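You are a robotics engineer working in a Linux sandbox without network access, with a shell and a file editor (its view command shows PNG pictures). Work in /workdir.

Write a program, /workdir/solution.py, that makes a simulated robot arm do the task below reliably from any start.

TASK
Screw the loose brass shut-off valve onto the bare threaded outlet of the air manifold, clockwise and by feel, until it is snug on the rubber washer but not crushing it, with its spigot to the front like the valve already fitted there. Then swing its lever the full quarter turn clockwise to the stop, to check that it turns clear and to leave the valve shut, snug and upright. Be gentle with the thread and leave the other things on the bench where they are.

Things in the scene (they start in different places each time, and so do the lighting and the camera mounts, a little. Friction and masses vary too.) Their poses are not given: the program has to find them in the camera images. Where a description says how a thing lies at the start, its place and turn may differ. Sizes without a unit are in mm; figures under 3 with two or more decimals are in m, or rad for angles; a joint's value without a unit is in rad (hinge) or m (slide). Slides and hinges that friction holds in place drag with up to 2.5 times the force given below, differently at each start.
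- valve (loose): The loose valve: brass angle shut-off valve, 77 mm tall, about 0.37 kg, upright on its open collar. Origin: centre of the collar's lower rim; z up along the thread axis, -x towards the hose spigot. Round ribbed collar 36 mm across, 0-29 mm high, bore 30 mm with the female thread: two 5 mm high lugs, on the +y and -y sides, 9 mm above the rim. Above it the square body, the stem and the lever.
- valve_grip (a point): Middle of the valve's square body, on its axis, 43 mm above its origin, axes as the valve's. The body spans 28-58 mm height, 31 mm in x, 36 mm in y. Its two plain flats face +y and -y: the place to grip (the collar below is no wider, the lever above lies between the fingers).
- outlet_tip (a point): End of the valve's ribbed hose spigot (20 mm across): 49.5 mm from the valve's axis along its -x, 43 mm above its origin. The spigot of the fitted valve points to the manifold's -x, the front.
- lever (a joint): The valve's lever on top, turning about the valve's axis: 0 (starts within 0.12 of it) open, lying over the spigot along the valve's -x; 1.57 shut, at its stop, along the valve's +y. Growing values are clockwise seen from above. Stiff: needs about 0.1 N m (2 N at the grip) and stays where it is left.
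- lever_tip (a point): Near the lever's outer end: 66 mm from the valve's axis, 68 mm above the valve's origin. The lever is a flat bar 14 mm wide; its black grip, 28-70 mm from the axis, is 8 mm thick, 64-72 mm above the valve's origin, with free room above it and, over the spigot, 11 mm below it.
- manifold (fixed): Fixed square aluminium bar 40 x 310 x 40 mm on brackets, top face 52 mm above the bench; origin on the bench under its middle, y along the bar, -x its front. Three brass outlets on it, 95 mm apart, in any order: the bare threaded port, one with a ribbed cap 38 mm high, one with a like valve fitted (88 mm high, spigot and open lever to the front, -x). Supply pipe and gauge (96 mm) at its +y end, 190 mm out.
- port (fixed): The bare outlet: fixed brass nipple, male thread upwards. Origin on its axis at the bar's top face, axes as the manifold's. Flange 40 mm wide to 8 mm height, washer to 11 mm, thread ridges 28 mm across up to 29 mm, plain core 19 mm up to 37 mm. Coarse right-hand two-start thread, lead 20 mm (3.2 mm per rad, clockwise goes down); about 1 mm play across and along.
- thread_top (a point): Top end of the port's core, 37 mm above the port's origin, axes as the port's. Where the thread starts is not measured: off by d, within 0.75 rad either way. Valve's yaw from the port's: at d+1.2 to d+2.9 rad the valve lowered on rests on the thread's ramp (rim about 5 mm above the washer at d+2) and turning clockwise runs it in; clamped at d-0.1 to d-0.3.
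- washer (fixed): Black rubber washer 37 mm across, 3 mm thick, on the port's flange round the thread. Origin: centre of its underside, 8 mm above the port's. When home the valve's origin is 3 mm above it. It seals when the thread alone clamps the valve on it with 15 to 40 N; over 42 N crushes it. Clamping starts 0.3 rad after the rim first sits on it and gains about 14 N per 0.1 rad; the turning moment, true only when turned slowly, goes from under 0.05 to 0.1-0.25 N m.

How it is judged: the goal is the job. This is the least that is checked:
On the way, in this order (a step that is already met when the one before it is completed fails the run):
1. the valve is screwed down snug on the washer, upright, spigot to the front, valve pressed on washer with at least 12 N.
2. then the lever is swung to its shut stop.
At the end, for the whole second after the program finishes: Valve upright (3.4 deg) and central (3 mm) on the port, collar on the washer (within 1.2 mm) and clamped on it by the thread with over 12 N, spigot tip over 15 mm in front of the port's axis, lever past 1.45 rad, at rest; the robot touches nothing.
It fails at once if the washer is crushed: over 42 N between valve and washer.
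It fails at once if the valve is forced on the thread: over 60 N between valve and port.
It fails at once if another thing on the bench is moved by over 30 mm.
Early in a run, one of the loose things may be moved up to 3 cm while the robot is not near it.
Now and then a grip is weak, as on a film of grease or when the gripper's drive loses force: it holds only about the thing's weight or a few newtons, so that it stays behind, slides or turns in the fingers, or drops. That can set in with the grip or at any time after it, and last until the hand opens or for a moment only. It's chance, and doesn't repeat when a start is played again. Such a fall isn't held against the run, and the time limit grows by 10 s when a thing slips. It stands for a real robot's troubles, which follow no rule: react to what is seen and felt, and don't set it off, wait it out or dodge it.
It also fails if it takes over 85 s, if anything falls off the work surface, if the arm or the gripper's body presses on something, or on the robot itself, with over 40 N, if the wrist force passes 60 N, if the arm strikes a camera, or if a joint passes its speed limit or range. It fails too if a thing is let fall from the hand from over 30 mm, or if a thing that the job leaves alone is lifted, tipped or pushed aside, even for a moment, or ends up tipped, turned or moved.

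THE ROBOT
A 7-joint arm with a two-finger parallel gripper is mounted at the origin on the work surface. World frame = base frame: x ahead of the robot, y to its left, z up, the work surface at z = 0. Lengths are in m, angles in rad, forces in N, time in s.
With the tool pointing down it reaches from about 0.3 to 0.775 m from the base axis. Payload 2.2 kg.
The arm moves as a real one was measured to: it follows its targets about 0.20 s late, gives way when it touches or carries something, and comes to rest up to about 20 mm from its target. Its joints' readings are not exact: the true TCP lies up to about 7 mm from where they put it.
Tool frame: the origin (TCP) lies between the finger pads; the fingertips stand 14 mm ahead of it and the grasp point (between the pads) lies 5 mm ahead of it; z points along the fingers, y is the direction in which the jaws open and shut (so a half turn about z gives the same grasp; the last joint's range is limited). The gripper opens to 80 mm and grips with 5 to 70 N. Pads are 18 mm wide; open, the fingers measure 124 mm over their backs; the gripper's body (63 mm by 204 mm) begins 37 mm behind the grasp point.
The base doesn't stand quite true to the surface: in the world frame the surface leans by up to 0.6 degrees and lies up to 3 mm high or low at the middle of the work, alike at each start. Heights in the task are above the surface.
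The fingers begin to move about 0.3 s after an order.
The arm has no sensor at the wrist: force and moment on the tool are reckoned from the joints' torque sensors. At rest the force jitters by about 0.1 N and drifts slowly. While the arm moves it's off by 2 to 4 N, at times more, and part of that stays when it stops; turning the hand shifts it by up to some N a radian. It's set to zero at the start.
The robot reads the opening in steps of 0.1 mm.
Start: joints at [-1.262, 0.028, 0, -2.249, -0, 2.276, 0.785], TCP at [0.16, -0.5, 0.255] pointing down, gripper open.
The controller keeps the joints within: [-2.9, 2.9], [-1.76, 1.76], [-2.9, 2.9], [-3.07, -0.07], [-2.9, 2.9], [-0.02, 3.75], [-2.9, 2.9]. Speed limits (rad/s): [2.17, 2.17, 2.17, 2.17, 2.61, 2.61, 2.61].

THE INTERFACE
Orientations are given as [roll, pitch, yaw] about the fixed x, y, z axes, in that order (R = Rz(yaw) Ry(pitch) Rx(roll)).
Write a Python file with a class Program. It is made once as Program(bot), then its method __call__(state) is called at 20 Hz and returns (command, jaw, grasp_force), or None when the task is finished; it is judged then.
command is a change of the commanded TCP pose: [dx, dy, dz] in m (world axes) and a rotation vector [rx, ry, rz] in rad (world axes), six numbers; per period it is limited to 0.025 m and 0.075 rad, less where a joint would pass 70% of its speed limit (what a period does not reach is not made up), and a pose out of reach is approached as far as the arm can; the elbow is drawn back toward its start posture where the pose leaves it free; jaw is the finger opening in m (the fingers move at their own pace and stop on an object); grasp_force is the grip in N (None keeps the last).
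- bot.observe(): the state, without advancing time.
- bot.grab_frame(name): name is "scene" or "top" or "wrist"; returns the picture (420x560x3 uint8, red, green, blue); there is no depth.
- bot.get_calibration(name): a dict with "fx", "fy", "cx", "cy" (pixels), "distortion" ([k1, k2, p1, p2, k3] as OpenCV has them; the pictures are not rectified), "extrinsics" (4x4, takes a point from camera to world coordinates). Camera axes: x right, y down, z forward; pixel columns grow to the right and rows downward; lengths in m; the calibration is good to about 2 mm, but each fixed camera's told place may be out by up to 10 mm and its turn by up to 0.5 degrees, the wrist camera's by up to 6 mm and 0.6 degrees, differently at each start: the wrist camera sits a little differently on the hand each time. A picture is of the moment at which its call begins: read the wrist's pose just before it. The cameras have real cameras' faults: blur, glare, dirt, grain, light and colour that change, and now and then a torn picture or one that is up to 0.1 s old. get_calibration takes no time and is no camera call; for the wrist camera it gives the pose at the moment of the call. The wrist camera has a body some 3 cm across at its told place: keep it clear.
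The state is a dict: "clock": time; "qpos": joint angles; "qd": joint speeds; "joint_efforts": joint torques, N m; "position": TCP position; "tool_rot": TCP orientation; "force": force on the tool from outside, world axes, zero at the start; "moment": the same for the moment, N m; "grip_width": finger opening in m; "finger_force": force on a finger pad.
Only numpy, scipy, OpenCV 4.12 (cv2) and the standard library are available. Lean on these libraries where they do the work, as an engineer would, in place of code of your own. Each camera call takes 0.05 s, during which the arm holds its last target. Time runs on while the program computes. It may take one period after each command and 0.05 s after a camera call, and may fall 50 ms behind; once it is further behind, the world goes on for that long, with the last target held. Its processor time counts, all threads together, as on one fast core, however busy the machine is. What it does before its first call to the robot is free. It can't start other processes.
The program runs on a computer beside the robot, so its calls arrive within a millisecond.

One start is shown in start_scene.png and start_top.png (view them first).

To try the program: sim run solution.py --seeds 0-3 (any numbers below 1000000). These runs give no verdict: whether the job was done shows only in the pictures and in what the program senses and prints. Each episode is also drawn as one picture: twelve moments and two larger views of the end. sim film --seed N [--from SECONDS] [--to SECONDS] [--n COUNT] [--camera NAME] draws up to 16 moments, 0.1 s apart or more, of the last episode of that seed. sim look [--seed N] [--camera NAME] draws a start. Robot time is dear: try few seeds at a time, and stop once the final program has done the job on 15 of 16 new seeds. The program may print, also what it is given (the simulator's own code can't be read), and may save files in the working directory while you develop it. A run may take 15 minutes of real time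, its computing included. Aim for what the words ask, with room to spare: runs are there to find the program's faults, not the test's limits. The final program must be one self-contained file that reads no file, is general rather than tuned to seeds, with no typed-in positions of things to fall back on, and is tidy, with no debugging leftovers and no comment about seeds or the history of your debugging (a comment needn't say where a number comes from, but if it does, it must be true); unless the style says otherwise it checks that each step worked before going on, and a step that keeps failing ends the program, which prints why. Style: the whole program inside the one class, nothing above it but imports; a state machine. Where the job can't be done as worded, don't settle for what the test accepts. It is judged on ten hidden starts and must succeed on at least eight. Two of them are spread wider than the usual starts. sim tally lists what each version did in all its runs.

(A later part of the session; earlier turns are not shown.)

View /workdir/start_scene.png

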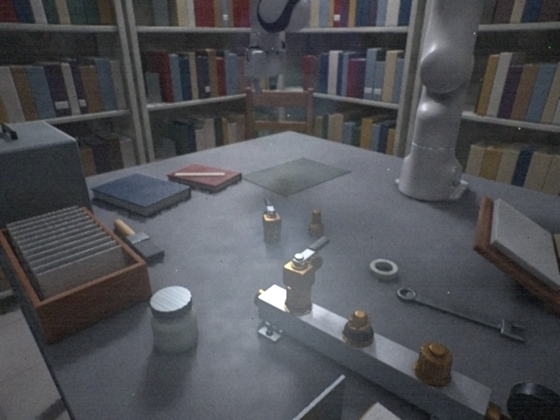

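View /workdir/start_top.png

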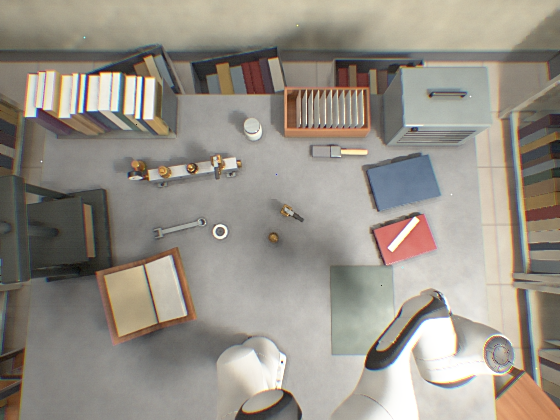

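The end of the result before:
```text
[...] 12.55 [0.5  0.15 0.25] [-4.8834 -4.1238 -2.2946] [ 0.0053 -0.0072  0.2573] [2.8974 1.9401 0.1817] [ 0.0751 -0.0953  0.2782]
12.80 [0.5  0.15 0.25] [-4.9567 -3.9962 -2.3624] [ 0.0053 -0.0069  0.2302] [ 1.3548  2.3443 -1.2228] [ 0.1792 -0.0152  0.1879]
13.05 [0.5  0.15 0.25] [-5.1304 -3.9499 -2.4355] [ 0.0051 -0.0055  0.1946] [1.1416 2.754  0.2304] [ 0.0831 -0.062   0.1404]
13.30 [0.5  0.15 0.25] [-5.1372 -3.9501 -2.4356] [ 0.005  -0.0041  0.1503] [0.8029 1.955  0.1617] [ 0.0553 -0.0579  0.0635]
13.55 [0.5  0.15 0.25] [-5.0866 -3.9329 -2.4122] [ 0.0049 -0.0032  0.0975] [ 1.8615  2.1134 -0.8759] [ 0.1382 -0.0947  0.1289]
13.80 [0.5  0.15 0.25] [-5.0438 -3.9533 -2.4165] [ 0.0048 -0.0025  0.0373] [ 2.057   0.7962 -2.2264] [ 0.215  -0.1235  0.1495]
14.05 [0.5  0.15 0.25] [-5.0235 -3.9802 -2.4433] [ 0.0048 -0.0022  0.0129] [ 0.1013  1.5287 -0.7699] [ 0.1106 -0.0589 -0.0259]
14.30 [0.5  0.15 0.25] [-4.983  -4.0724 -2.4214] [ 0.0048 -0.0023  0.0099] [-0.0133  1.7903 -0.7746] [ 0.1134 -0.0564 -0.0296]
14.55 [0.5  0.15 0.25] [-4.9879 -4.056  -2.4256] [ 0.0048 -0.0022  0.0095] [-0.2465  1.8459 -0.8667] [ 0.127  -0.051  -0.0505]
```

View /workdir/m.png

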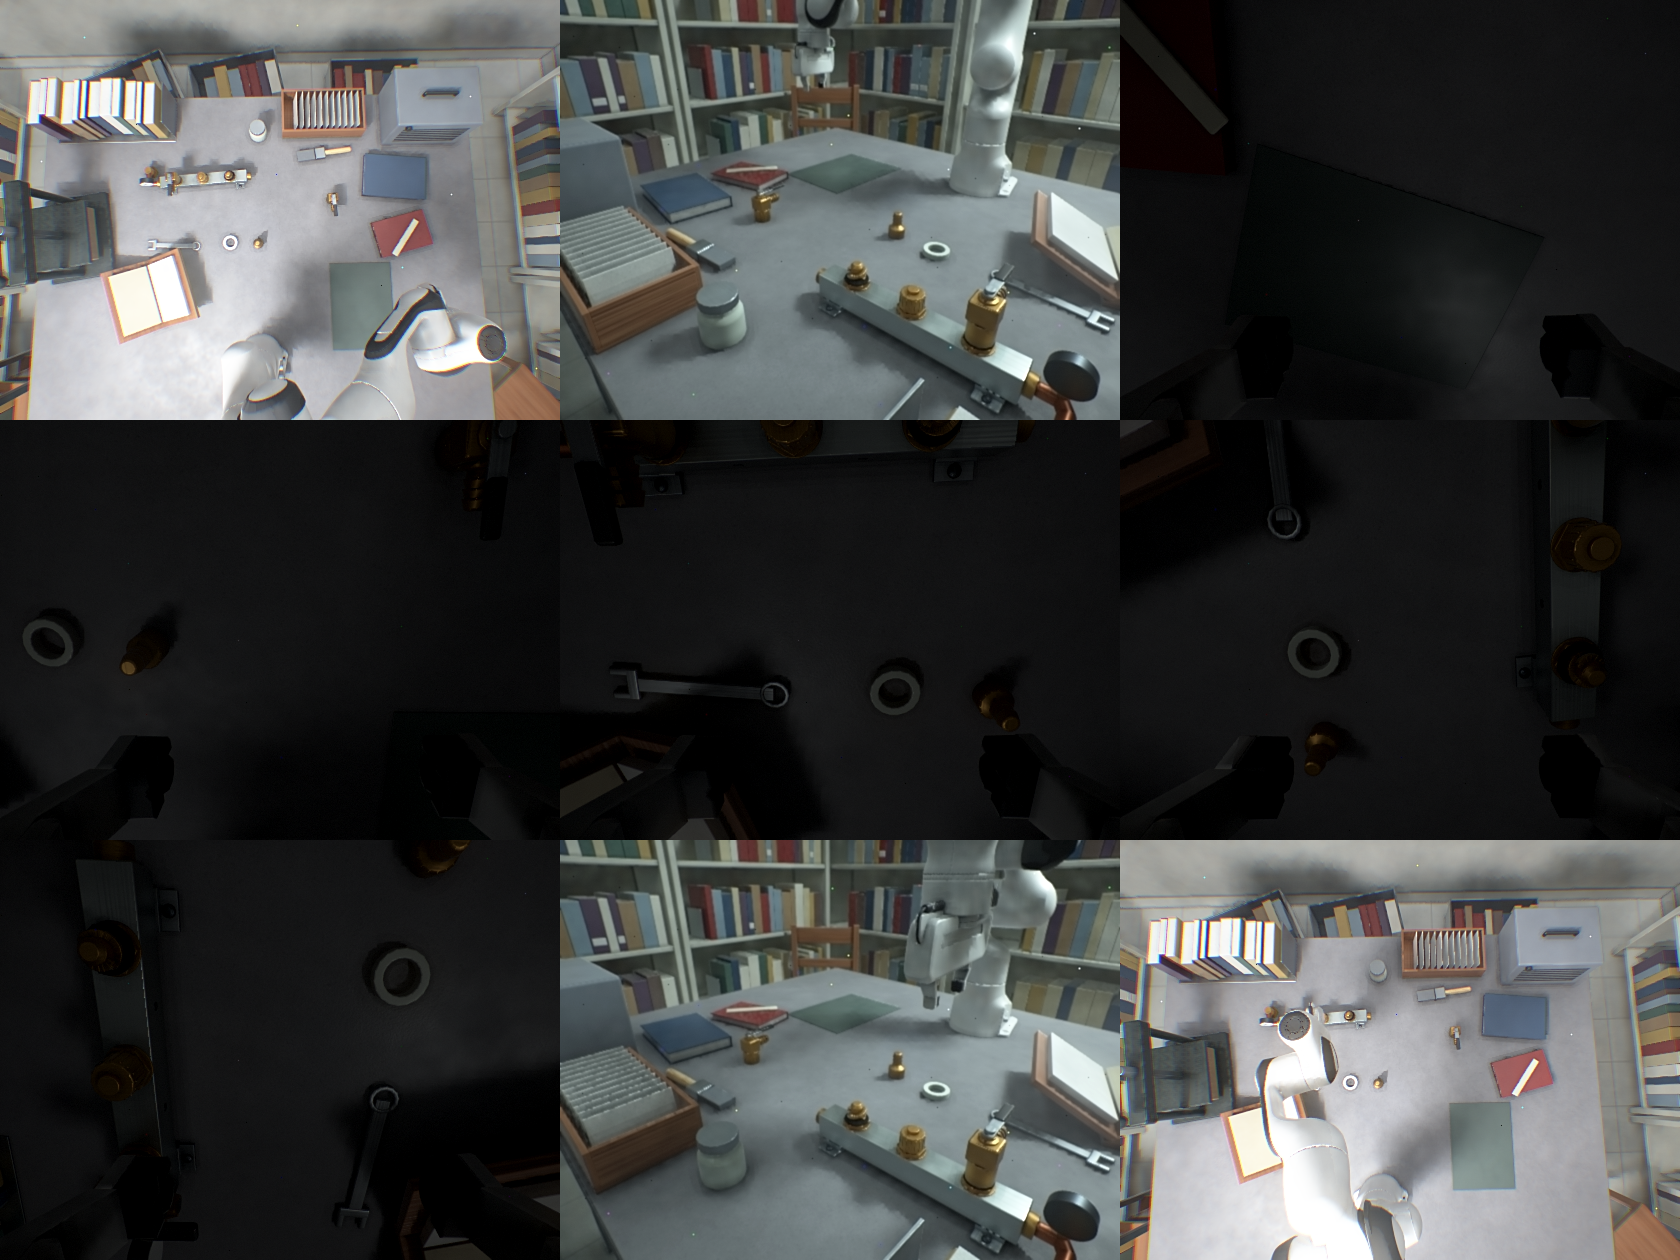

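```bash
cd /workdir; mkdir -p looks; for s in $(seq 0 23); do for c in top scene; do f=$(sim look --seed $s --camera $c | awk '{print $2}'); mv $f looks/${c}_$s.png; done; done
python3 - <<'E'
import cv2,numpy as np
im=[cv2.resize(cv2.imread(f'looks/top_{s}.png')[110:280,110:390],None,fx=1.7,fy=1.7,interpolation=cv2.INTER_CUBIC) for s in range(24)]
cv2.imwrite('m.png',np.vstack([np.hstack(im[i:i+4]) for i in range(0,24,4)]))
im=[cv2.imread(f'looks/scene_{s}.png')[150:,100:] for s in range(24)]
cv2.imwrite('m2.png',np.vstack([np.hstack(im[i:i+4]) for i in range(0,24,4)]))
E
```

View /workdir/m.png

View /workdir/m2.png

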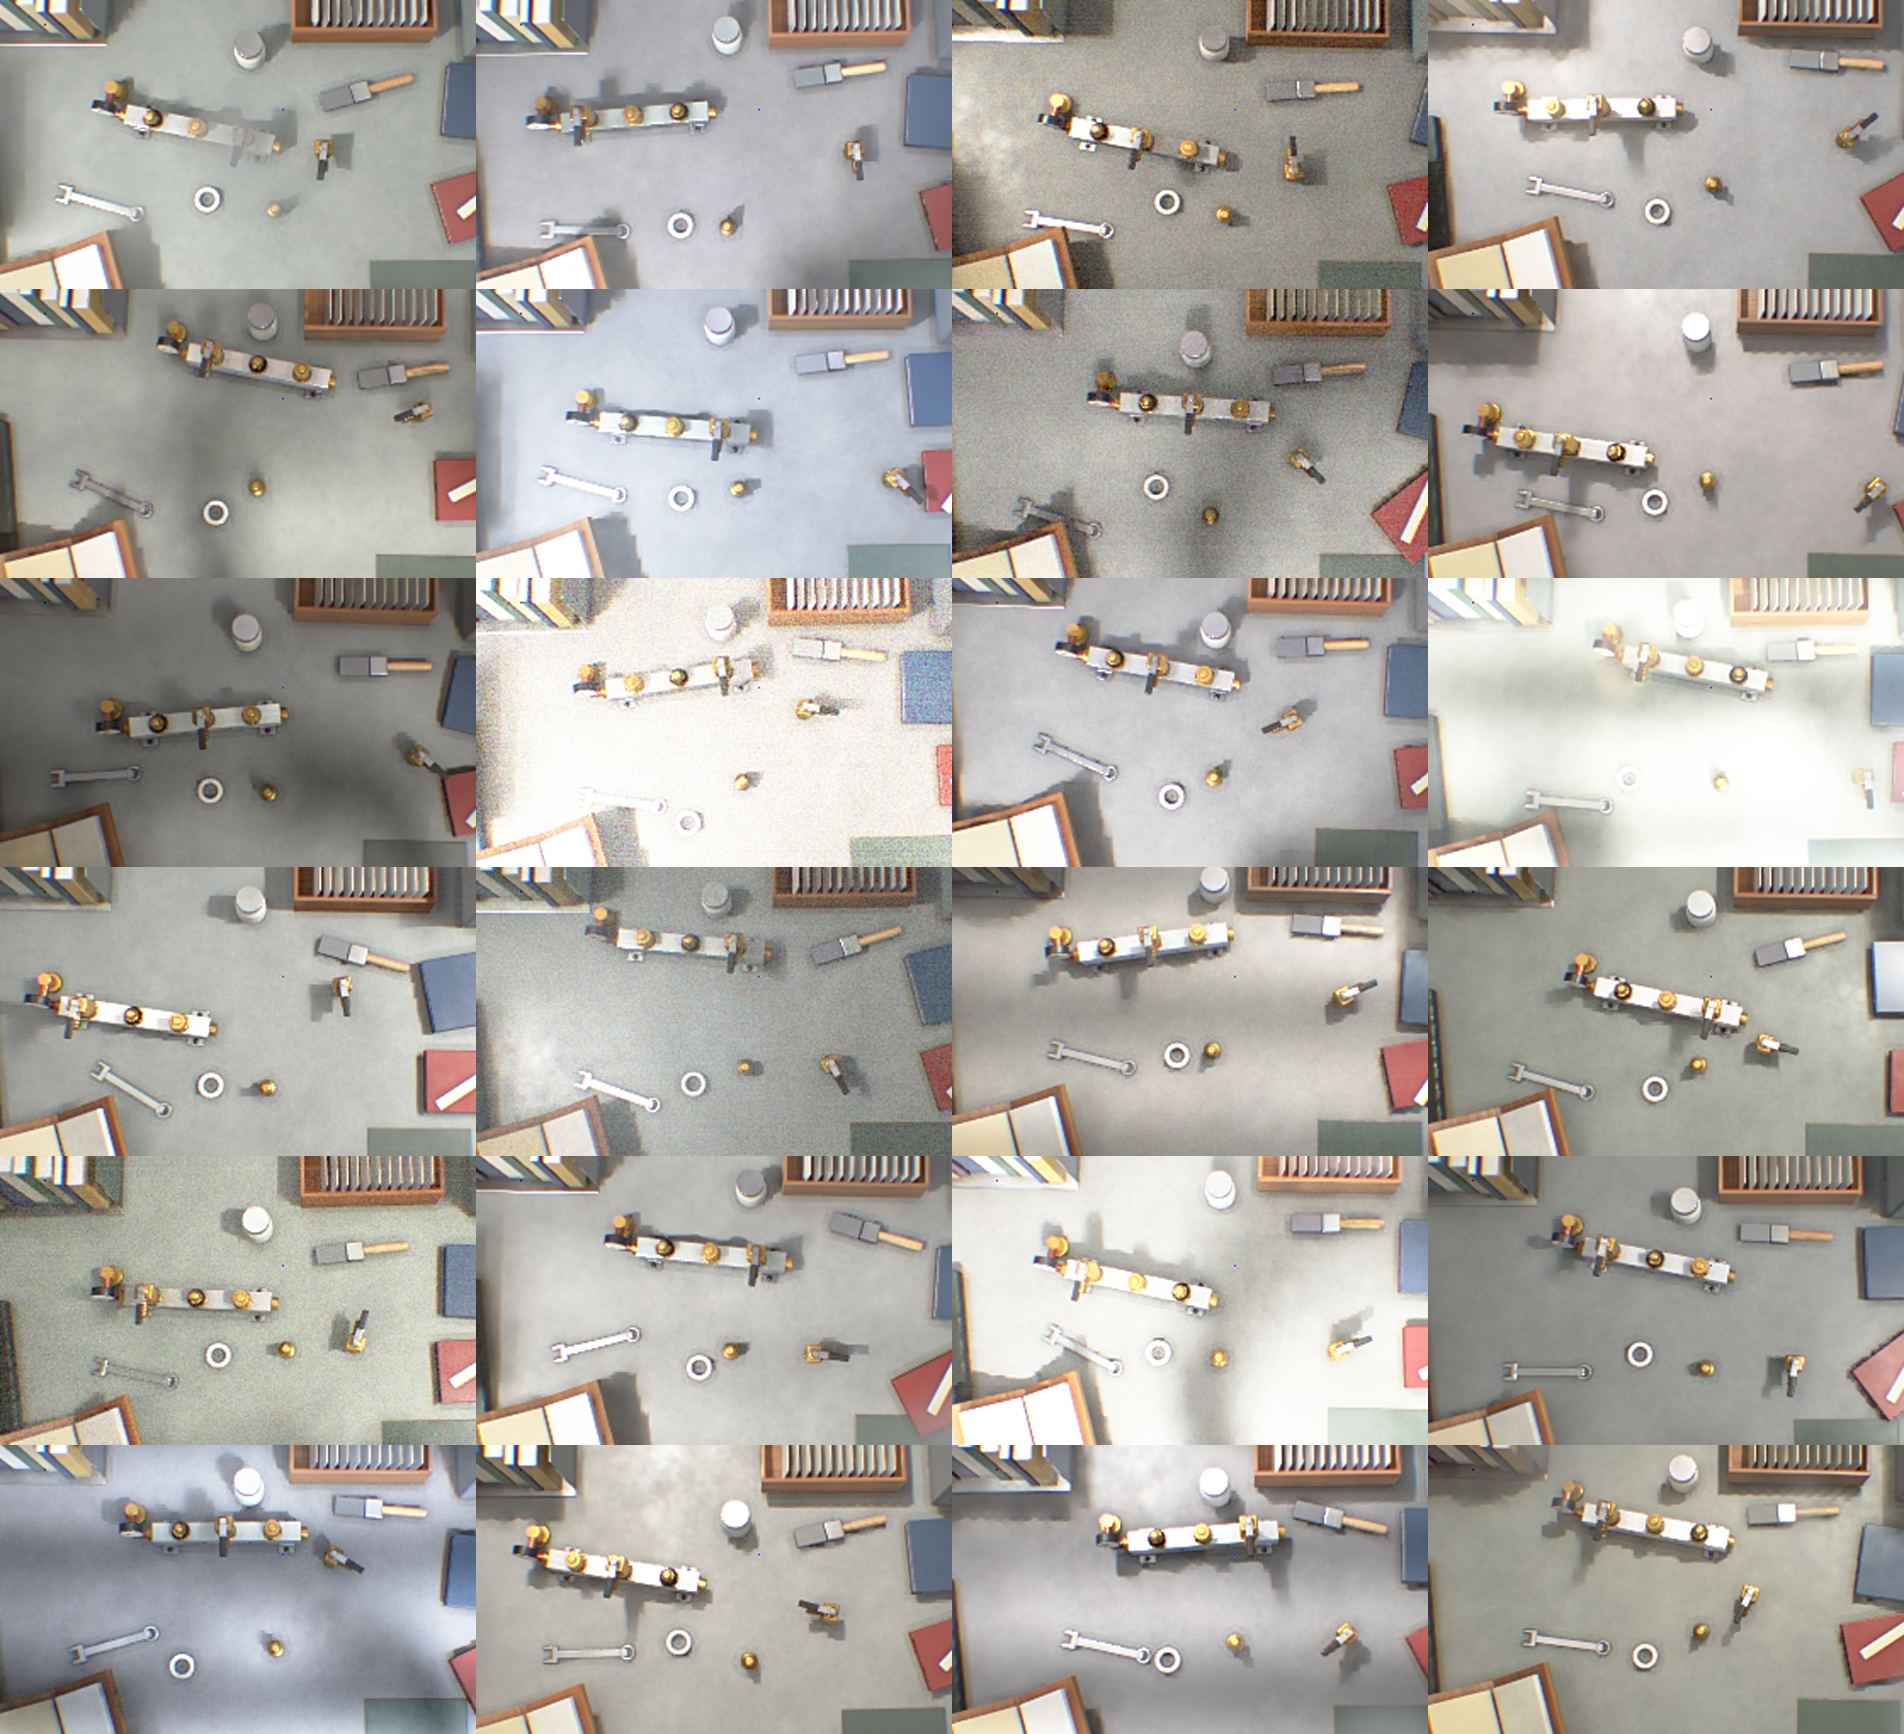

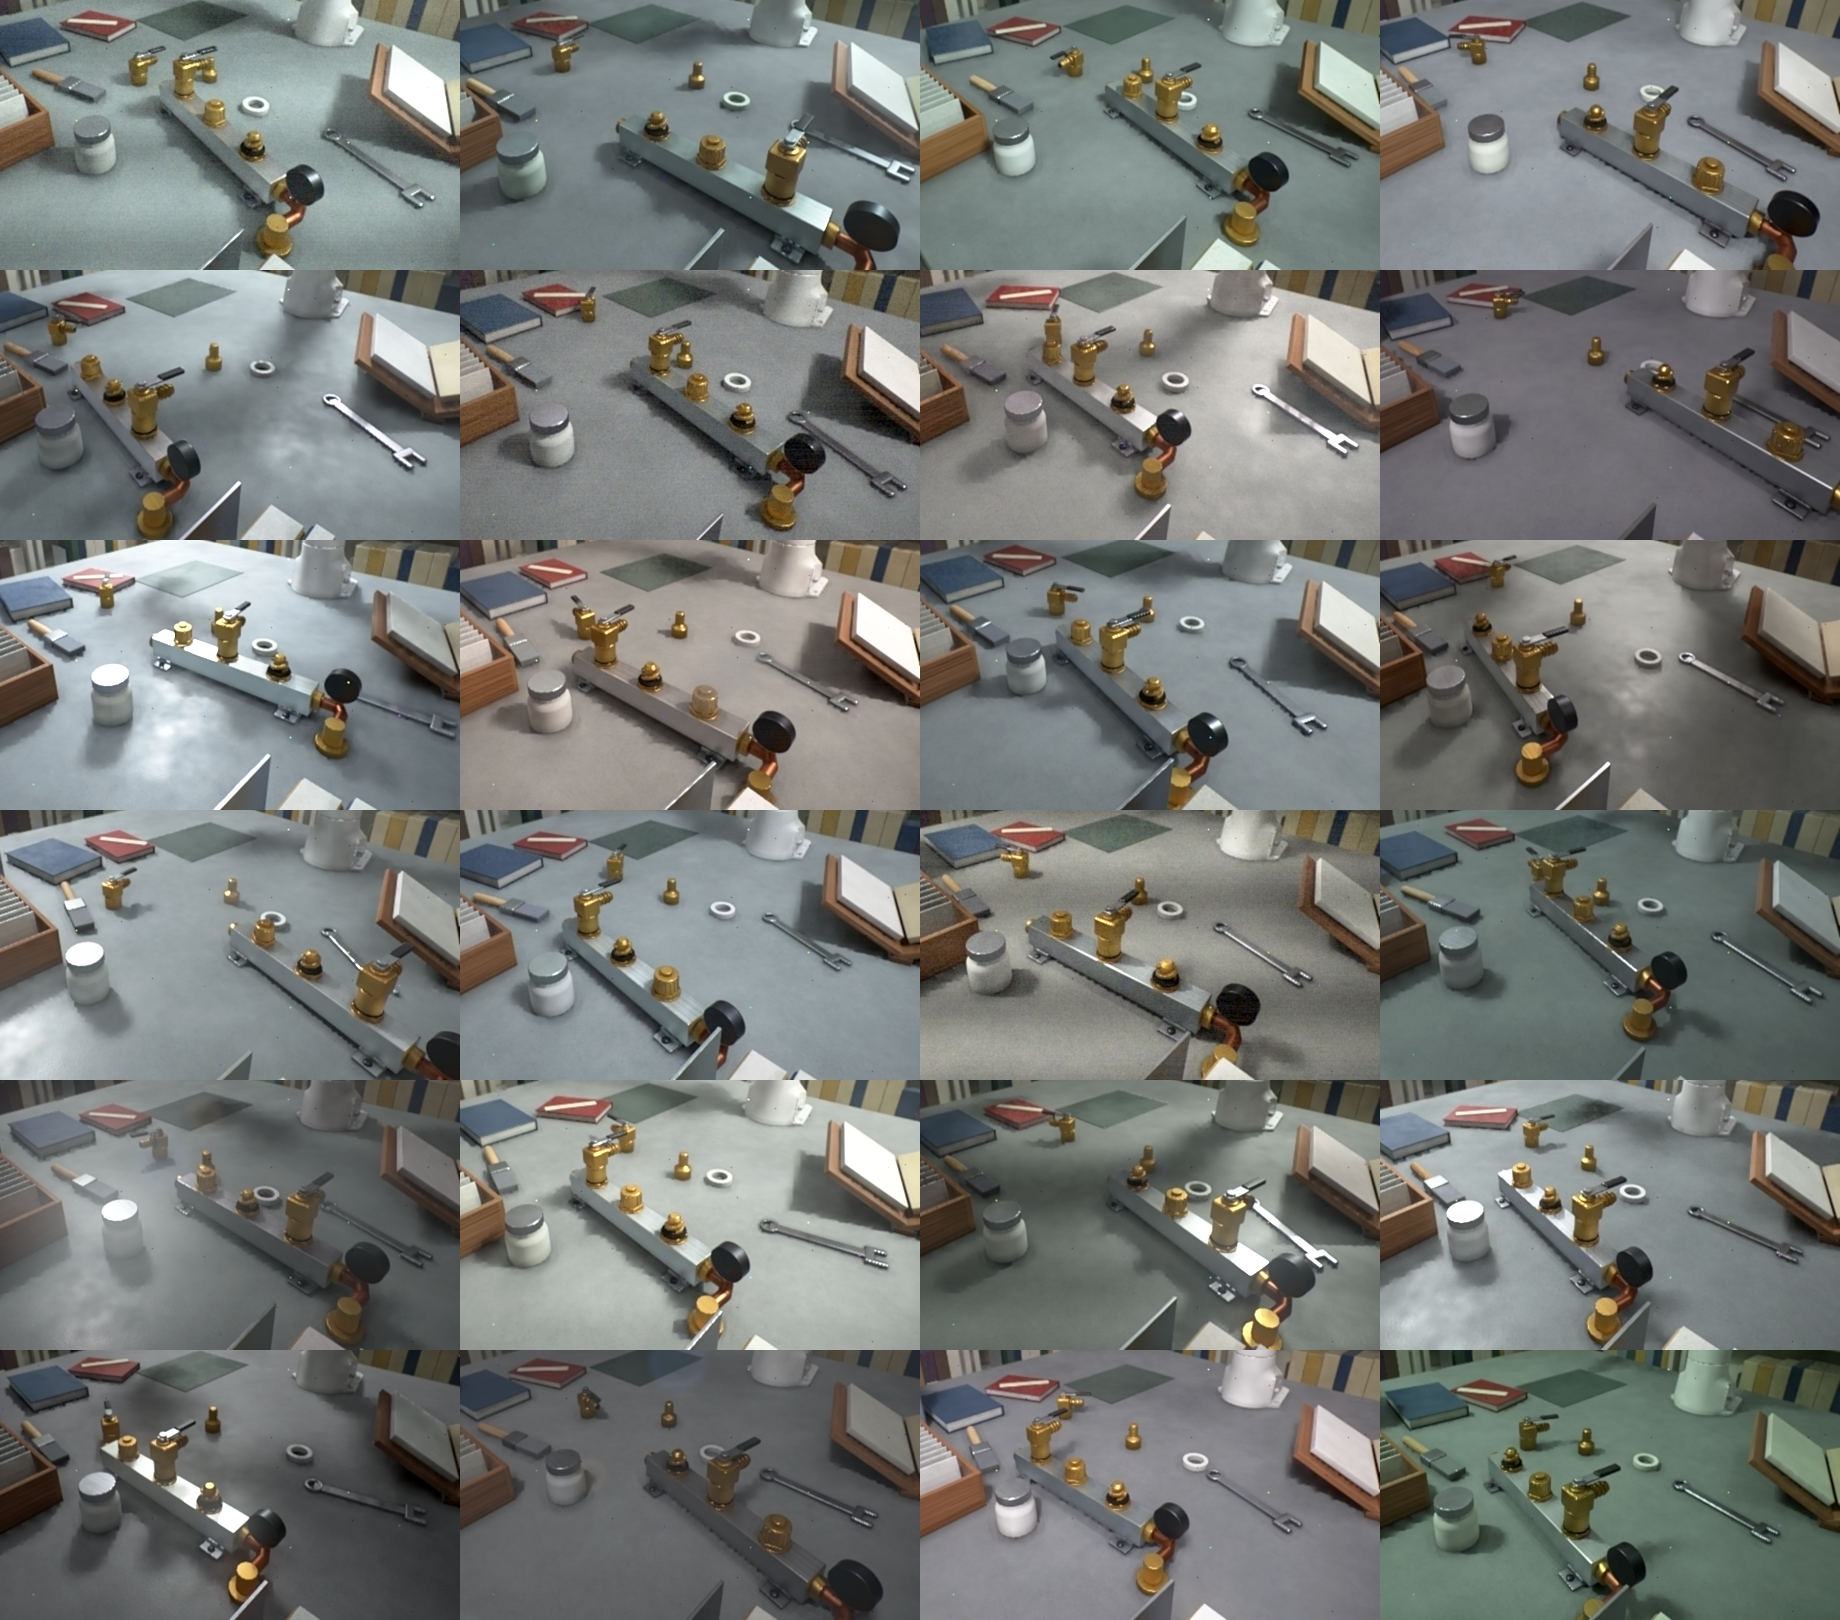

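```bash
cd /workdir; cat > base.py <<'E'
import numpy as np, cv2, pickle, os, time
from scipy.spatial.transform import Rotation as Ro
class Base:
    def __init__(s,bot):
        s.bot=bot; s.g=s.run(); s.log=[]; s.shots=[]; s.jaw=0.08; s.f=None; s.tag=''
        np.set_printoptions(precision=4,suppress=True)
        st=bot.observe()
        s.p=np.array(st['position']); s.R=Ro.from_euler('xyz',st['tool_rot']); s.cp=s.p.copy(); s.cR=s.R
        s.bp=np.zeros(3); s.br=np.zeros(3); s.hist=[]
    def __call__(s,st):
        s.st=st
        try: return next(s.g)
        except StopIteration:
            n=len(os.listdir('data')); pickle.dump((s.shots,s.log),open(f'data/{s.name}_{n}.pkl','wb')); print('saved',n); return None
    def shot(s,n):
        st=s.bot.observe(); c=s.bot.get_calibration(n); s.shots.append((n,st,c,s.bot.grab_frame(n))); return s.shots[-1]
    def step(s,gain=0.,gr=None):
        gr=gain if gr is None else gr
        s.bp+=gain*(s.p-s.st['position']); s.br+=gr*(s.R*Ro.from_euler('xyz',s.st['tool_rot']).inv()).as_rotvec()
        pn=s.p+s.bp; Rn=Ro.from_rotvec(s.br)*s.R
        c=np.r_[pn-s.cp,(Rn*s.cR.inv()).as_rotvec()]; s.cp,s.cR=pn,Rn
        s.log.append((s.st,s.p.copy(),s.R.as_matrix(),s.bp.copy(),s.br.copy(),s.tag))
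        return c,s.jaw,s.f
    def go(s,p,yaw,T,hold=0,gain=0.15):
        R=Ro.from_euler('xyz',[np.pi,0,yaw]); p0=s.p.copy(); R0=s.R; rv=(R*R0.inv()).as_rotvec()
        N=int(T*20)
        for i in range(N+int(hold*20)):
            u=min(1,(i+1)/N); u=u*u*(3-2*u)
            s.p=p0+(np.array(p)-p0)*u; s.R=Ro.from_rotvec(rv*u)*R0
            yield s.step(gain if i>N+6 else 0)
    def back(s,sh,uv,z):
        c=sh[2];K=np.array([[c['fx'],0,c['cx']],[0,c['fy'],c['cy']],[0,0,1]])
        r=cv2.undistortPoints(np.array([[uv]],float),K,c['distortion'])[0,0]; E=c['extrinsics']; d=E[:3,:3]@np.r_[r,1]
        return E[:3,3]+d*(z-E[2,3])/d[2]
E
cat base.py > probe1.py; cat >> probe1.py <<'E'
class Program(Base):
    name='p1'
    def run(s):
        t=s.shot('top'); s.shot('scene')
        P=s.back(t,(199.4,178.2),0.075); V=s.back(t,(300,197),0.06); print(P,V)
        yield from s.go([0.58,0.05,0.36],0,2.5,0.5); s.shot('wrist')
        yield from s.go([P[0],P[1],0.17],-1.2,1.5,2); s.shot('wrist')
        yield from s.go([P[0],P[1],0.17],0.4,1.5,1.5); s.shot('wrist')
        yield from s.go([P[0],P[1],0.17],2.0,1.5,1.5); s.shot('wrist')
        yield from s.go([V[0],V[1],0.18],2.0,1.5,1); s.shot('wrist')
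        yield from s.go([V[0],V[1],0.17],1.0,1.,1); s.shot('wrist')
        yield from s.go([V[0],V[1],0.11],0.0,1.,2); s.shot('wrist')
E
sim run probe1.py --seeds 0
cat > v1.py <<'E'
import pickle,numpy as np,cv2,sys
sh,log=pickle.load(open(sys.argv[1],'rb'))
ims=[im[...,::-1] for n,st,c,im in sh]
while len(ims)%3: ims.append(0*ims[0])
cv2.imwrite('m.png',np.vstack([np.hstack(ims[i:i+3]) for i in range(0,len(ims),3)]))
E
python3 v1.py data/p1_1.pkl
```

View /workdir/m.png

```text
seed 0: ran (21.75 s)
  peaks (forces smoothed over 0.04 s; joint_speed as a share of its limit): {'wrist_N': 1.19, 'joint_speed': 0.55}
  printed:
    [0.61   0.1911 0.075 ] [ 0.5436 -0.1538  0.06  ]
    saved 1
seed 0 drawn, picture: /workdir/pics/film_2_0.png
1 run
```

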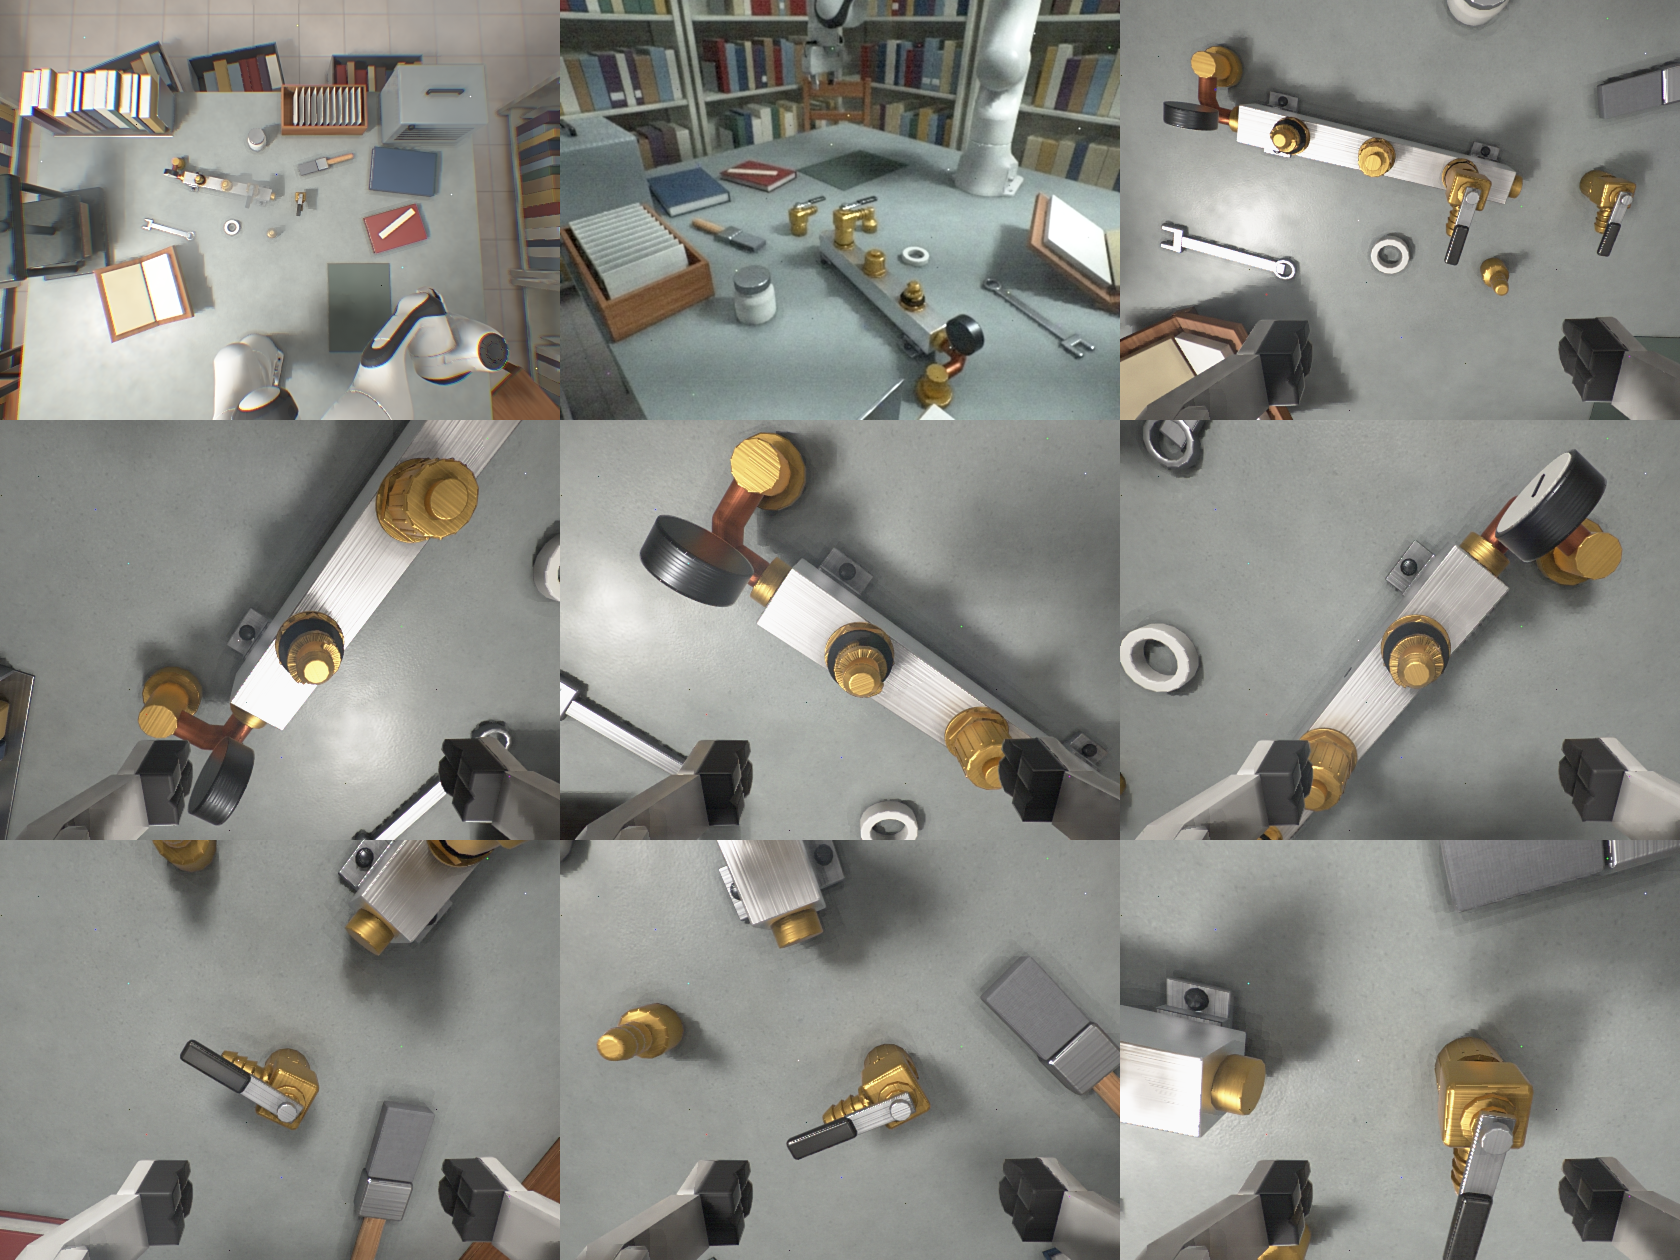

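```bash
cd /workdir; cat > v2.py <<'E'
import pickle,numpy as np,cv2,sys
from scipy.spatial.transform import Rotation as Ro
np.set_printoptions(precision=3,suppress=True,linewidth=220)
sh,log=pickle.load(open('data/p1_1.pkl','rb'))
c=[(3,310,228),(4,300,240),(5,296,232),(6,270,240),(7,310,250),(8,360,270)]
ims=[]
for i,u,v in c:
    h=50 if i<6 else 85
    ims.append(cv2.resize(sh[i][3][v-h:v+h,u-h:u+h,::-1],(600,600),interpolation=cv2.INTER_CUBIC))
cv2.imwrite('m.png',np.vstack([np.hstack(ims[i:i+3]) for i in range(0,len(ims),3)]))
for st,p,R,bp,br,tag in log[90:280:3]:
    Ra=Ro.from_euler('xyz',st['tool_rot'])
    print('%.2f'%st['clock'],(st['position']-p)*1000,bp*1000,(Ra*Ro.from_matrix(R).inv()).as_rotvec()*1000,st['force'],st['moment'],st['joint_efforts'][4:],st['qd'][6].round(3))
E
python3 v2.py
```

View /workdir/m.png

```text
4.65 [-11.55   -9.051   8.949] [2.089 1.042 2.069] [-2.269 27.334 80.881] [-1.768  0.061 -2.077] [-0.006  0.302 -0.01 ] [0.073 3.852 0.269] 0.588
4.80 [-9.046 -3.623  0.494] [2.089 1.042 2.069] [-6.916 27.389 31.658] [-2.464  1.283 -1.985] [0.234 0.419 0.046] [0.135 3.936 0.374] 0.189
4.95 [-6.849 -3.75  -0.396] [2.089 1.042 2.069] [-10.621  24.829  17.434] [-1.677  1.18  -2.705] [0.222 0.323 0.049] [0.414 3.752 0.434] 0.032
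5.10 [-5.108 -5.137  0.632] [4.616 3.155 1.913] [-13.338  21.159  13.869] [-2.075  0.155 -0.793] [0.082 0.32  0.022] [0.743 3.731 0.4  ] 0.006
5.25 [-3.636 -5.102  1.349] [6.496 5.535 1.418] [-14.731  15.142  10.554] [-2.287 -1.012 -0.748] [-0.092  0.374 -0.026] [1.163 3.916 0.379] 0.035
5.40 [-2.041 -3.246  1.789] [7.644 7.32  0.658] [-13.527   5.631   7.053] [-1.181  0.514 -1.433] [0.123 0.201 0.027] [1.295 3.633 0.35 ] 0.027
5.55 [-0.954 -0.899  1.271] [ 8.218  8.062 -0.021] [-8.641 -0.217  3.299] [-0.944  0.553 -1.081] [0.138 0.177 0.031] [1.301 3.53  0.385] 0.001
5.70 [-0.215  0.489  0.332] [ 8.419  8.012 -0.313] [-3.756 -2.328 -0.956] [-1.197 -0.816 -2.179] [-0.136  0.26  -0.031] [1.454 3.896 0.228] 0.001
5.85 [ 0.27   0.706 -0.44 ] [ 8.365  7.696 -0.212] [-0.875 -2.209 -5.567] [-0.914  1.365 -1.639] [0.253 0.197 0.069] [1.207 3.499 0.272] -0.0
6.00 [ 0.517  0.496 -0.666] [8.165 7.436 0.071] [ 0.239 -1.671 -9.126] [-0.389  0.63  -1.36 ] [0.13  0.11  0.029] [1.26  3.399 0.062] -0.0
6.15 [ 0.715  0.425 -0.573] [7.87  7.238 0.343] [  0.479  -1.863 -11.174] [-0.544  1.308 -1.984] [0.254 0.156 0.066] [ 1.201  3.436 -0.086] -0.0
6.30 [ 0.682  0.594 -0.62 ] [7.553 7.002 0.612] [  0.078  -1.906 -11.948] [-0.426  1.205 -2.208] [0.225 0.129 0.056] [ 1.244  3.38  -0.225] 0.001
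6.45 [ 0.62   0.746 -0.706] [7.264 6.693 0.917] [ -0.514  -1.908 -12.302] [-0.269  1.19  -1.618] [0.221 0.073 0.056] [ 1.287  3.206 -0.315] -0.009
6.60 [ 0.581  0.788 -0.774] [6.999 6.341 1.253] [-0.496 -1.737 -9.441] [-0.616  0.851 -1.139] [0.172 0.123 0.048] [ 1.31   3.265 -0.357] -0.04
6.80 [ 0.649  0.427 -0.873] [6.999 6.341 1.253] [  0.074  -1.296 -48.64 ] [-2.086  1.968 -1.709] [0.36  0.4   0.097] [ 1.065  3.608 -0.271] -0.043
6.95 [ 0.674  0.354 -0.882] [6.999 6.341 1.253] [   0.097   -1.296 -148.286] [-2.526  0.645 -0.155] [0.14  0.407 0.034] [ 0.994  3.626 -0.477] -0.317
7.10 [ 0.674  0.337 -0.894] [6.999 6.341 1.253] [   0.132   -1.267 -248.959] [-2.807  1.883 -0.256] [0.334 0.47  0.101] [ 0.563  3.679 -0.449] -0.735
7.25 [ 0.45   1.061 -0.848] [6.999 6.341 1.253] [   1.196   -0.817 -327.372] [-1.867 -1.306 -3.3  ] [-0.251  0.423 -0.044] [ 0.214  4.085 -0.597] -1.093
7.40 [-0.118  3.337 -0.329] [6.999 6.341 1.253] [   8.007    1.911 -377.164] [-2.904 -0.686 -0.802] [-0.126  0.501  0.036] [-0.306  4.079 -0.447] -1.332
7.55 [0.097 3.563 0.556] [6.999 6.341 1.253] [  11.639    2.004 -400.389] [-4.257  1.451 -1.166] [0.213 0.754 0.197] [-0.532  4.244 -0.261] -1.406
7.70 [0.58  2.905 1.314] [6.999 6.341 1.253] [  13.738    1.125 -396.542] [-4.463 -0.095 -2.121] [-0.1    0.803  0.198] [-0.323  4.483 -0.304] -1.431
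7.85 [0.795 2.625 1.462] [6.999 6.341 1.253] [  15.442    0.731 -355.262] [-4.202 -1.438 -0.415] [-0.254  0.725  0.197] [-0.163  4.375 -0.209] -1.37
8.00 [0.859 2.506 1.328] [6.999 6.341 1.253] [  17.123    0.59  -278.414] [-6.902 -1.712 -0.029] [-0.282  1.17   0.354] [-0.154  5.047 -0.039] -1.164
8.15 [0.947 2.345 1.261] [6.999 6.341 1.253] [  18.766    0.077 -169.055] [-6.601 -3.416 -0.87 ] [-0.621  1.109  0.378] [0.126 5.178 0.046] -0.828
8.30 [0.969 2.211 1.25 ] [6.999 6.341 1.253] [ 19.422  -0.516 -78.137] [-7.391 -3.46   0.139] [-0.572  1.266  0.436] [0.325 5.377 0.135] -0.369
8.45 [0.972 2.22  1.243] [6.999 6.341 1.253] [ 19.397  -0.801 -46.107] [-7.228 -3.492 -0.072] [-0.599  1.246  0.417] [0.638 5.392 0.026] -0.111
8.60 [0.974 2.208 1.239] [6.708 5.68  0.885] [ 19.389  -0.9   -35.888] [-6.3   -3.851 -1.133] [-0.712  1.058  0.366] [ 1.05   5.281 -0.057] -0.041
8.75 [1.163 1.355 0.956] [6.217 4.902 0.386] [ 17.42   -1.173 -27.864] [-5.969 -2.861 -1.369] [-0.55   1.022  0.326] [ 0.877  5.025 -0.081] -0.081
8.90 [1.309 0.371 0.31 ] [5.644 4.613 0.146] [ 12.215  -1.912 -15.551] [-6.798 -3.438 -1.225] [-0.624  1.149  0.378] [0.875 5.221 0.034] -0.078
9.05 [ 1.138  0.274 -0.411] [5.098 4.504 0.226] [ 6.453 -2.59  -4.539] [-8.473 -5.184 -1.445] [-0.927  1.441  0.474] [1.095 5.683 0.148] -0.049
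9.20 [ 0.903  0.445 -1.048] [4.658 4.316 0.599] [ 1.054 -3.224  2.701] [-7.122 -4.786  0.098] [-0.77   1.233  0.399] [1.275 5.117 0.023] -0.025
9.35 [ 0.812  0.358 -1.524] [4.282 4.117 1.21 ] [-3.75  -3.963  6.383] [-5.715 -3.75   0.018] [-0.604  1.     0.321] [ 1.457  4.634 -0.016] -0.009
9.50 [ 0.873 -0.22  -1.984] [3.903 4.117 2.038] [-7.976 -4.51   7.38 ] [-5.953 -4.074 -1.744] [-0.729  1.002  0.327] [ 1.89   4.829 -0.064] -0.003
9.65 [ 0.889 -0.636 -2.305] [3.497 4.362 3.027] [-8.995 -4.1    6.057] [-7.109 -5.363 -0.717] [-0.896  1.218  0.394] [2.078 5.154 0.024] -0.019
9.85 [ 0.669 -0.488 -2.675] [3.497 4.362 3.027] [ -5.168  -1.857 -41.66 ] [-6.027 -5.523  0.162] [-0.903  1.048  0.35 ] [2.061 4.831 0.005] -0.031
10.00 [ 0.588 -0.373 -2.763] [3.497 4.362 3.027] [  -4.616   -1.651 -143.06 ] [-7.782 -6.093 -0.864] [-1.055  1.342  0.425] [ 2.154  5.416 -0.067] -0.311
10.15 [ 0.591 -0.354 -2.77 ] [3.497 4.362 3.027] [  -4.527   -1.892 -243.498] [-4.929 -3.683  0.522] [-0.587  0.876  0.28 ] [ 1.451  4.309 -0.253] -0.737
10.30 [ 0.553 -0.237 -2.759] [3.497 4.362 3.027] [  -4.361   -2.028 -321.569] [-5.519 -4.842  0.194] [-0.772  0.972  0.344] [ 1.217  4.565 -0.165] -1.104
10.45 [ 0.113  1.535 -2.296] [3.497 4.362 3.027] [   0.651   -0.306 -371.07 ] [-6.494 -4.004 -1.561] [-0.748  1.081  0.39 ] [ 0.535  4.674 -0.089] -1.35
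10.60 [ 0.011  2.825 -1.266] [3.497 4.362 3.027] [   8.967    2.299 -395.801] [-5.823 -7.615 -0.566] [-1.309  1.008  0.513] [0.777 4.681 0.042] -1.432
10.75 [ 0.517  2.498 -0.004] [3.497 4.362 3.027] [  12.78     1.506 -392.354] [-6.388 -8.216 -1.415] [-1.435  1.024  0.564] [0.926 4.65  0.098] -1.441
10.90 [1.025 2.193 1.282] [3.497 4.362 3.027] [  15.023   -0.558 -351.361] [-3.459 -8.134 -2.785] [-1.454  0.488  0.475] [0.999 3.947 0.054] -1.375
11.05 [0.995 2.076 2.163] [3.497 4.362 3.027] [  15.749   -1.136 -274.572] [-3.335 -9.081 -1.214] [-1.59   0.548  0.515] [1.124 3.896 0.144] -1.167
11.20 [0.84  2.004 2.389] [3.497 4.362 3.027] [  16.048   -1.135 -165.142] [-3.642 -8.471 -2.695] [-1.505  0.487  0.466] [1.13  3.924 0.133] -0.83
11.35 [0.775 1.884 2.251] [3.497 4.362 3.027] [ 16.064  -1.317 -74.147] [-4.213 -7.726 -2.165] [-1.349  0.617  0.413] [1.191 3.946 0.188] -0.371
11.50 [0.777 1.891 2.226] [3.497 4.362 3.027] [ 16.018  -1.562 -41.939] [-2.632 -8.819 -2.254] [-1.546  0.355  0.445] [1.758 3.727 0.116] -0.114
11.65 [0.868 1.561 2.165] [3.247 3.859 2.369] [ 15.615  -1.671 -31.682] [-2.287 -8.508 -0.761] [-1.499  0.361  0.436] [2.089 3.64  0.086] -0.046
11.80 [1.141 0.2   1.569] [2.769 3.568 1.558] [ 11.471  -2.115 -23.869] [-0.511 -8.631 -1.675] [-1.486  0.015  0.436] [2.228 3.109 0.018] -0.076
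11.95 [ 1.061 -0.4    0.685] [2.263 3.707 1.121] [  5.309  -2.579 -12.066] [ 0.484 -8.82  -1.595] [-1.51  -0.136  0.442] [2.429 2.883 0.063] -0.068
12.10 [ 0.678 -0.26  -0.159] [1.897 3.86  1.072] [-0.887 -2.618 -1.753] [-1.553 -9.473 -1.248] [-1.612  0.212  0.468] [2.634 3.422 0.072] -0.045
12.25 [ 0.382 -0.152 -0.886] [1.686 3.932 1.362] [-6.375 -2.816  5.052] [-2.38  -8.189 -1.01 ] [-1.401  0.377  0.4  ] [2.732 3.523 0.017] -0.027
12.40 [ 0.201 -0.156 -1.455] [1.567 4.002 1.931] [-7.749 -2.007  6.752] [-3.566 -8.091 -0.604] [-1.387  0.586  0.379] [2.57  3.776 0.01 ] -0.034
12.55 [ 0.002 -0.21  -1.965] [1.536 4.086 2.735] [-5.583  0.133  5.188] [-1.399 -8.132 -0.448] [-1.385  0.216  0.41 ] [2.716 3.266 0.028] -0.035
12.70 [-0.142 -0.345 -2.394] [1.576 4.226 3.743] [-2.929  2.215  2.699] [-1.426 -8.105 -0.947] [-1.385  0.207  0.409] [2.683 3.341 0.02 ] -0.028
12.90 [ 1.656  9.363 -3.01 ] [1.576 4.226 3.743] [-0.781  3.863  0.467] [-0.814 -8.215 -0.538] [-1.421  0.108  0.428] [2.781 3.199 0.089] -0.018
13.05 [ 7.303 33.307 -4.082] [1.576 4.226 3.743] [-0.551  4.713  0.779] [-0.68  -8.131 -0.616] [-1.443  0.072  0.447] [2.923 3.166 0.06 ] -0.108
13.20 [16.259 57.984 -5.566] [1.576 4.226 3.743] [-4.181  7.52   1.764] [-1.885 -8.936 -1.139] [-1.605  0.27   0.501] [3.019 4.056 0.121] -0.273
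13.35 [22.252 74.252 -6.864] [1.576 4.226 3.743] [-10.038  18.661   2.006] [-0.752 -7.791 -0.568] [-1.386  0.118  0.46 ] [2.891 4.149 0.021] -0.441
13.50 [26.354 80.036 -6.533] [1.576 4.226 3.743] [-11.87   26.121   0.1  ] [-1.072 -7.242  0.334] [-1.277  0.186  0.423] [2.748 3.847 0.024] -0.575
13.65 [27.437 78.143 -5.684] [1.576 4.226 3.743] [-11.432  29.266  -2.367] [-2.852 -8.926 -2.511] [-1.494  0.313  0.466] [2.833 4.274 0.059] -0.644
13.80 [25.085 71.158 -4.82 ] [1.576 4.226 3.743] [-10.307  31.468  -4.057] [-0.719 -9.597 -0.222] [-1.57   0.056  0.503] [2.878 3.293 0.133] -0.653
13.95 [20.412 59.404 -3.735] [1.576 4.226 3.743] [-8.682 32.778 -4.851] [-3.644 -8.457  0.504] [-1.407  0.567  0.417] [2.708 3.897 0.057] -0.603
14.10 [14.464 42.323 -2.57 ] [1.576 4.226 3.743] [-6.786 33.385 -5.064] [-1.891 -9.852 -0.032] [-1.642  0.248  0.508] [2.949 3.116 0.101] -0.502
14.25 [ 8.071 19.471 -1.488] [1.576 4.226 3.743] [-5.048 32.906 -4.62 ] [-0.643 -8.668 -1.179] [-1.405 -0.001  0.419] [2.597 2.606 0.036] -0.343
```

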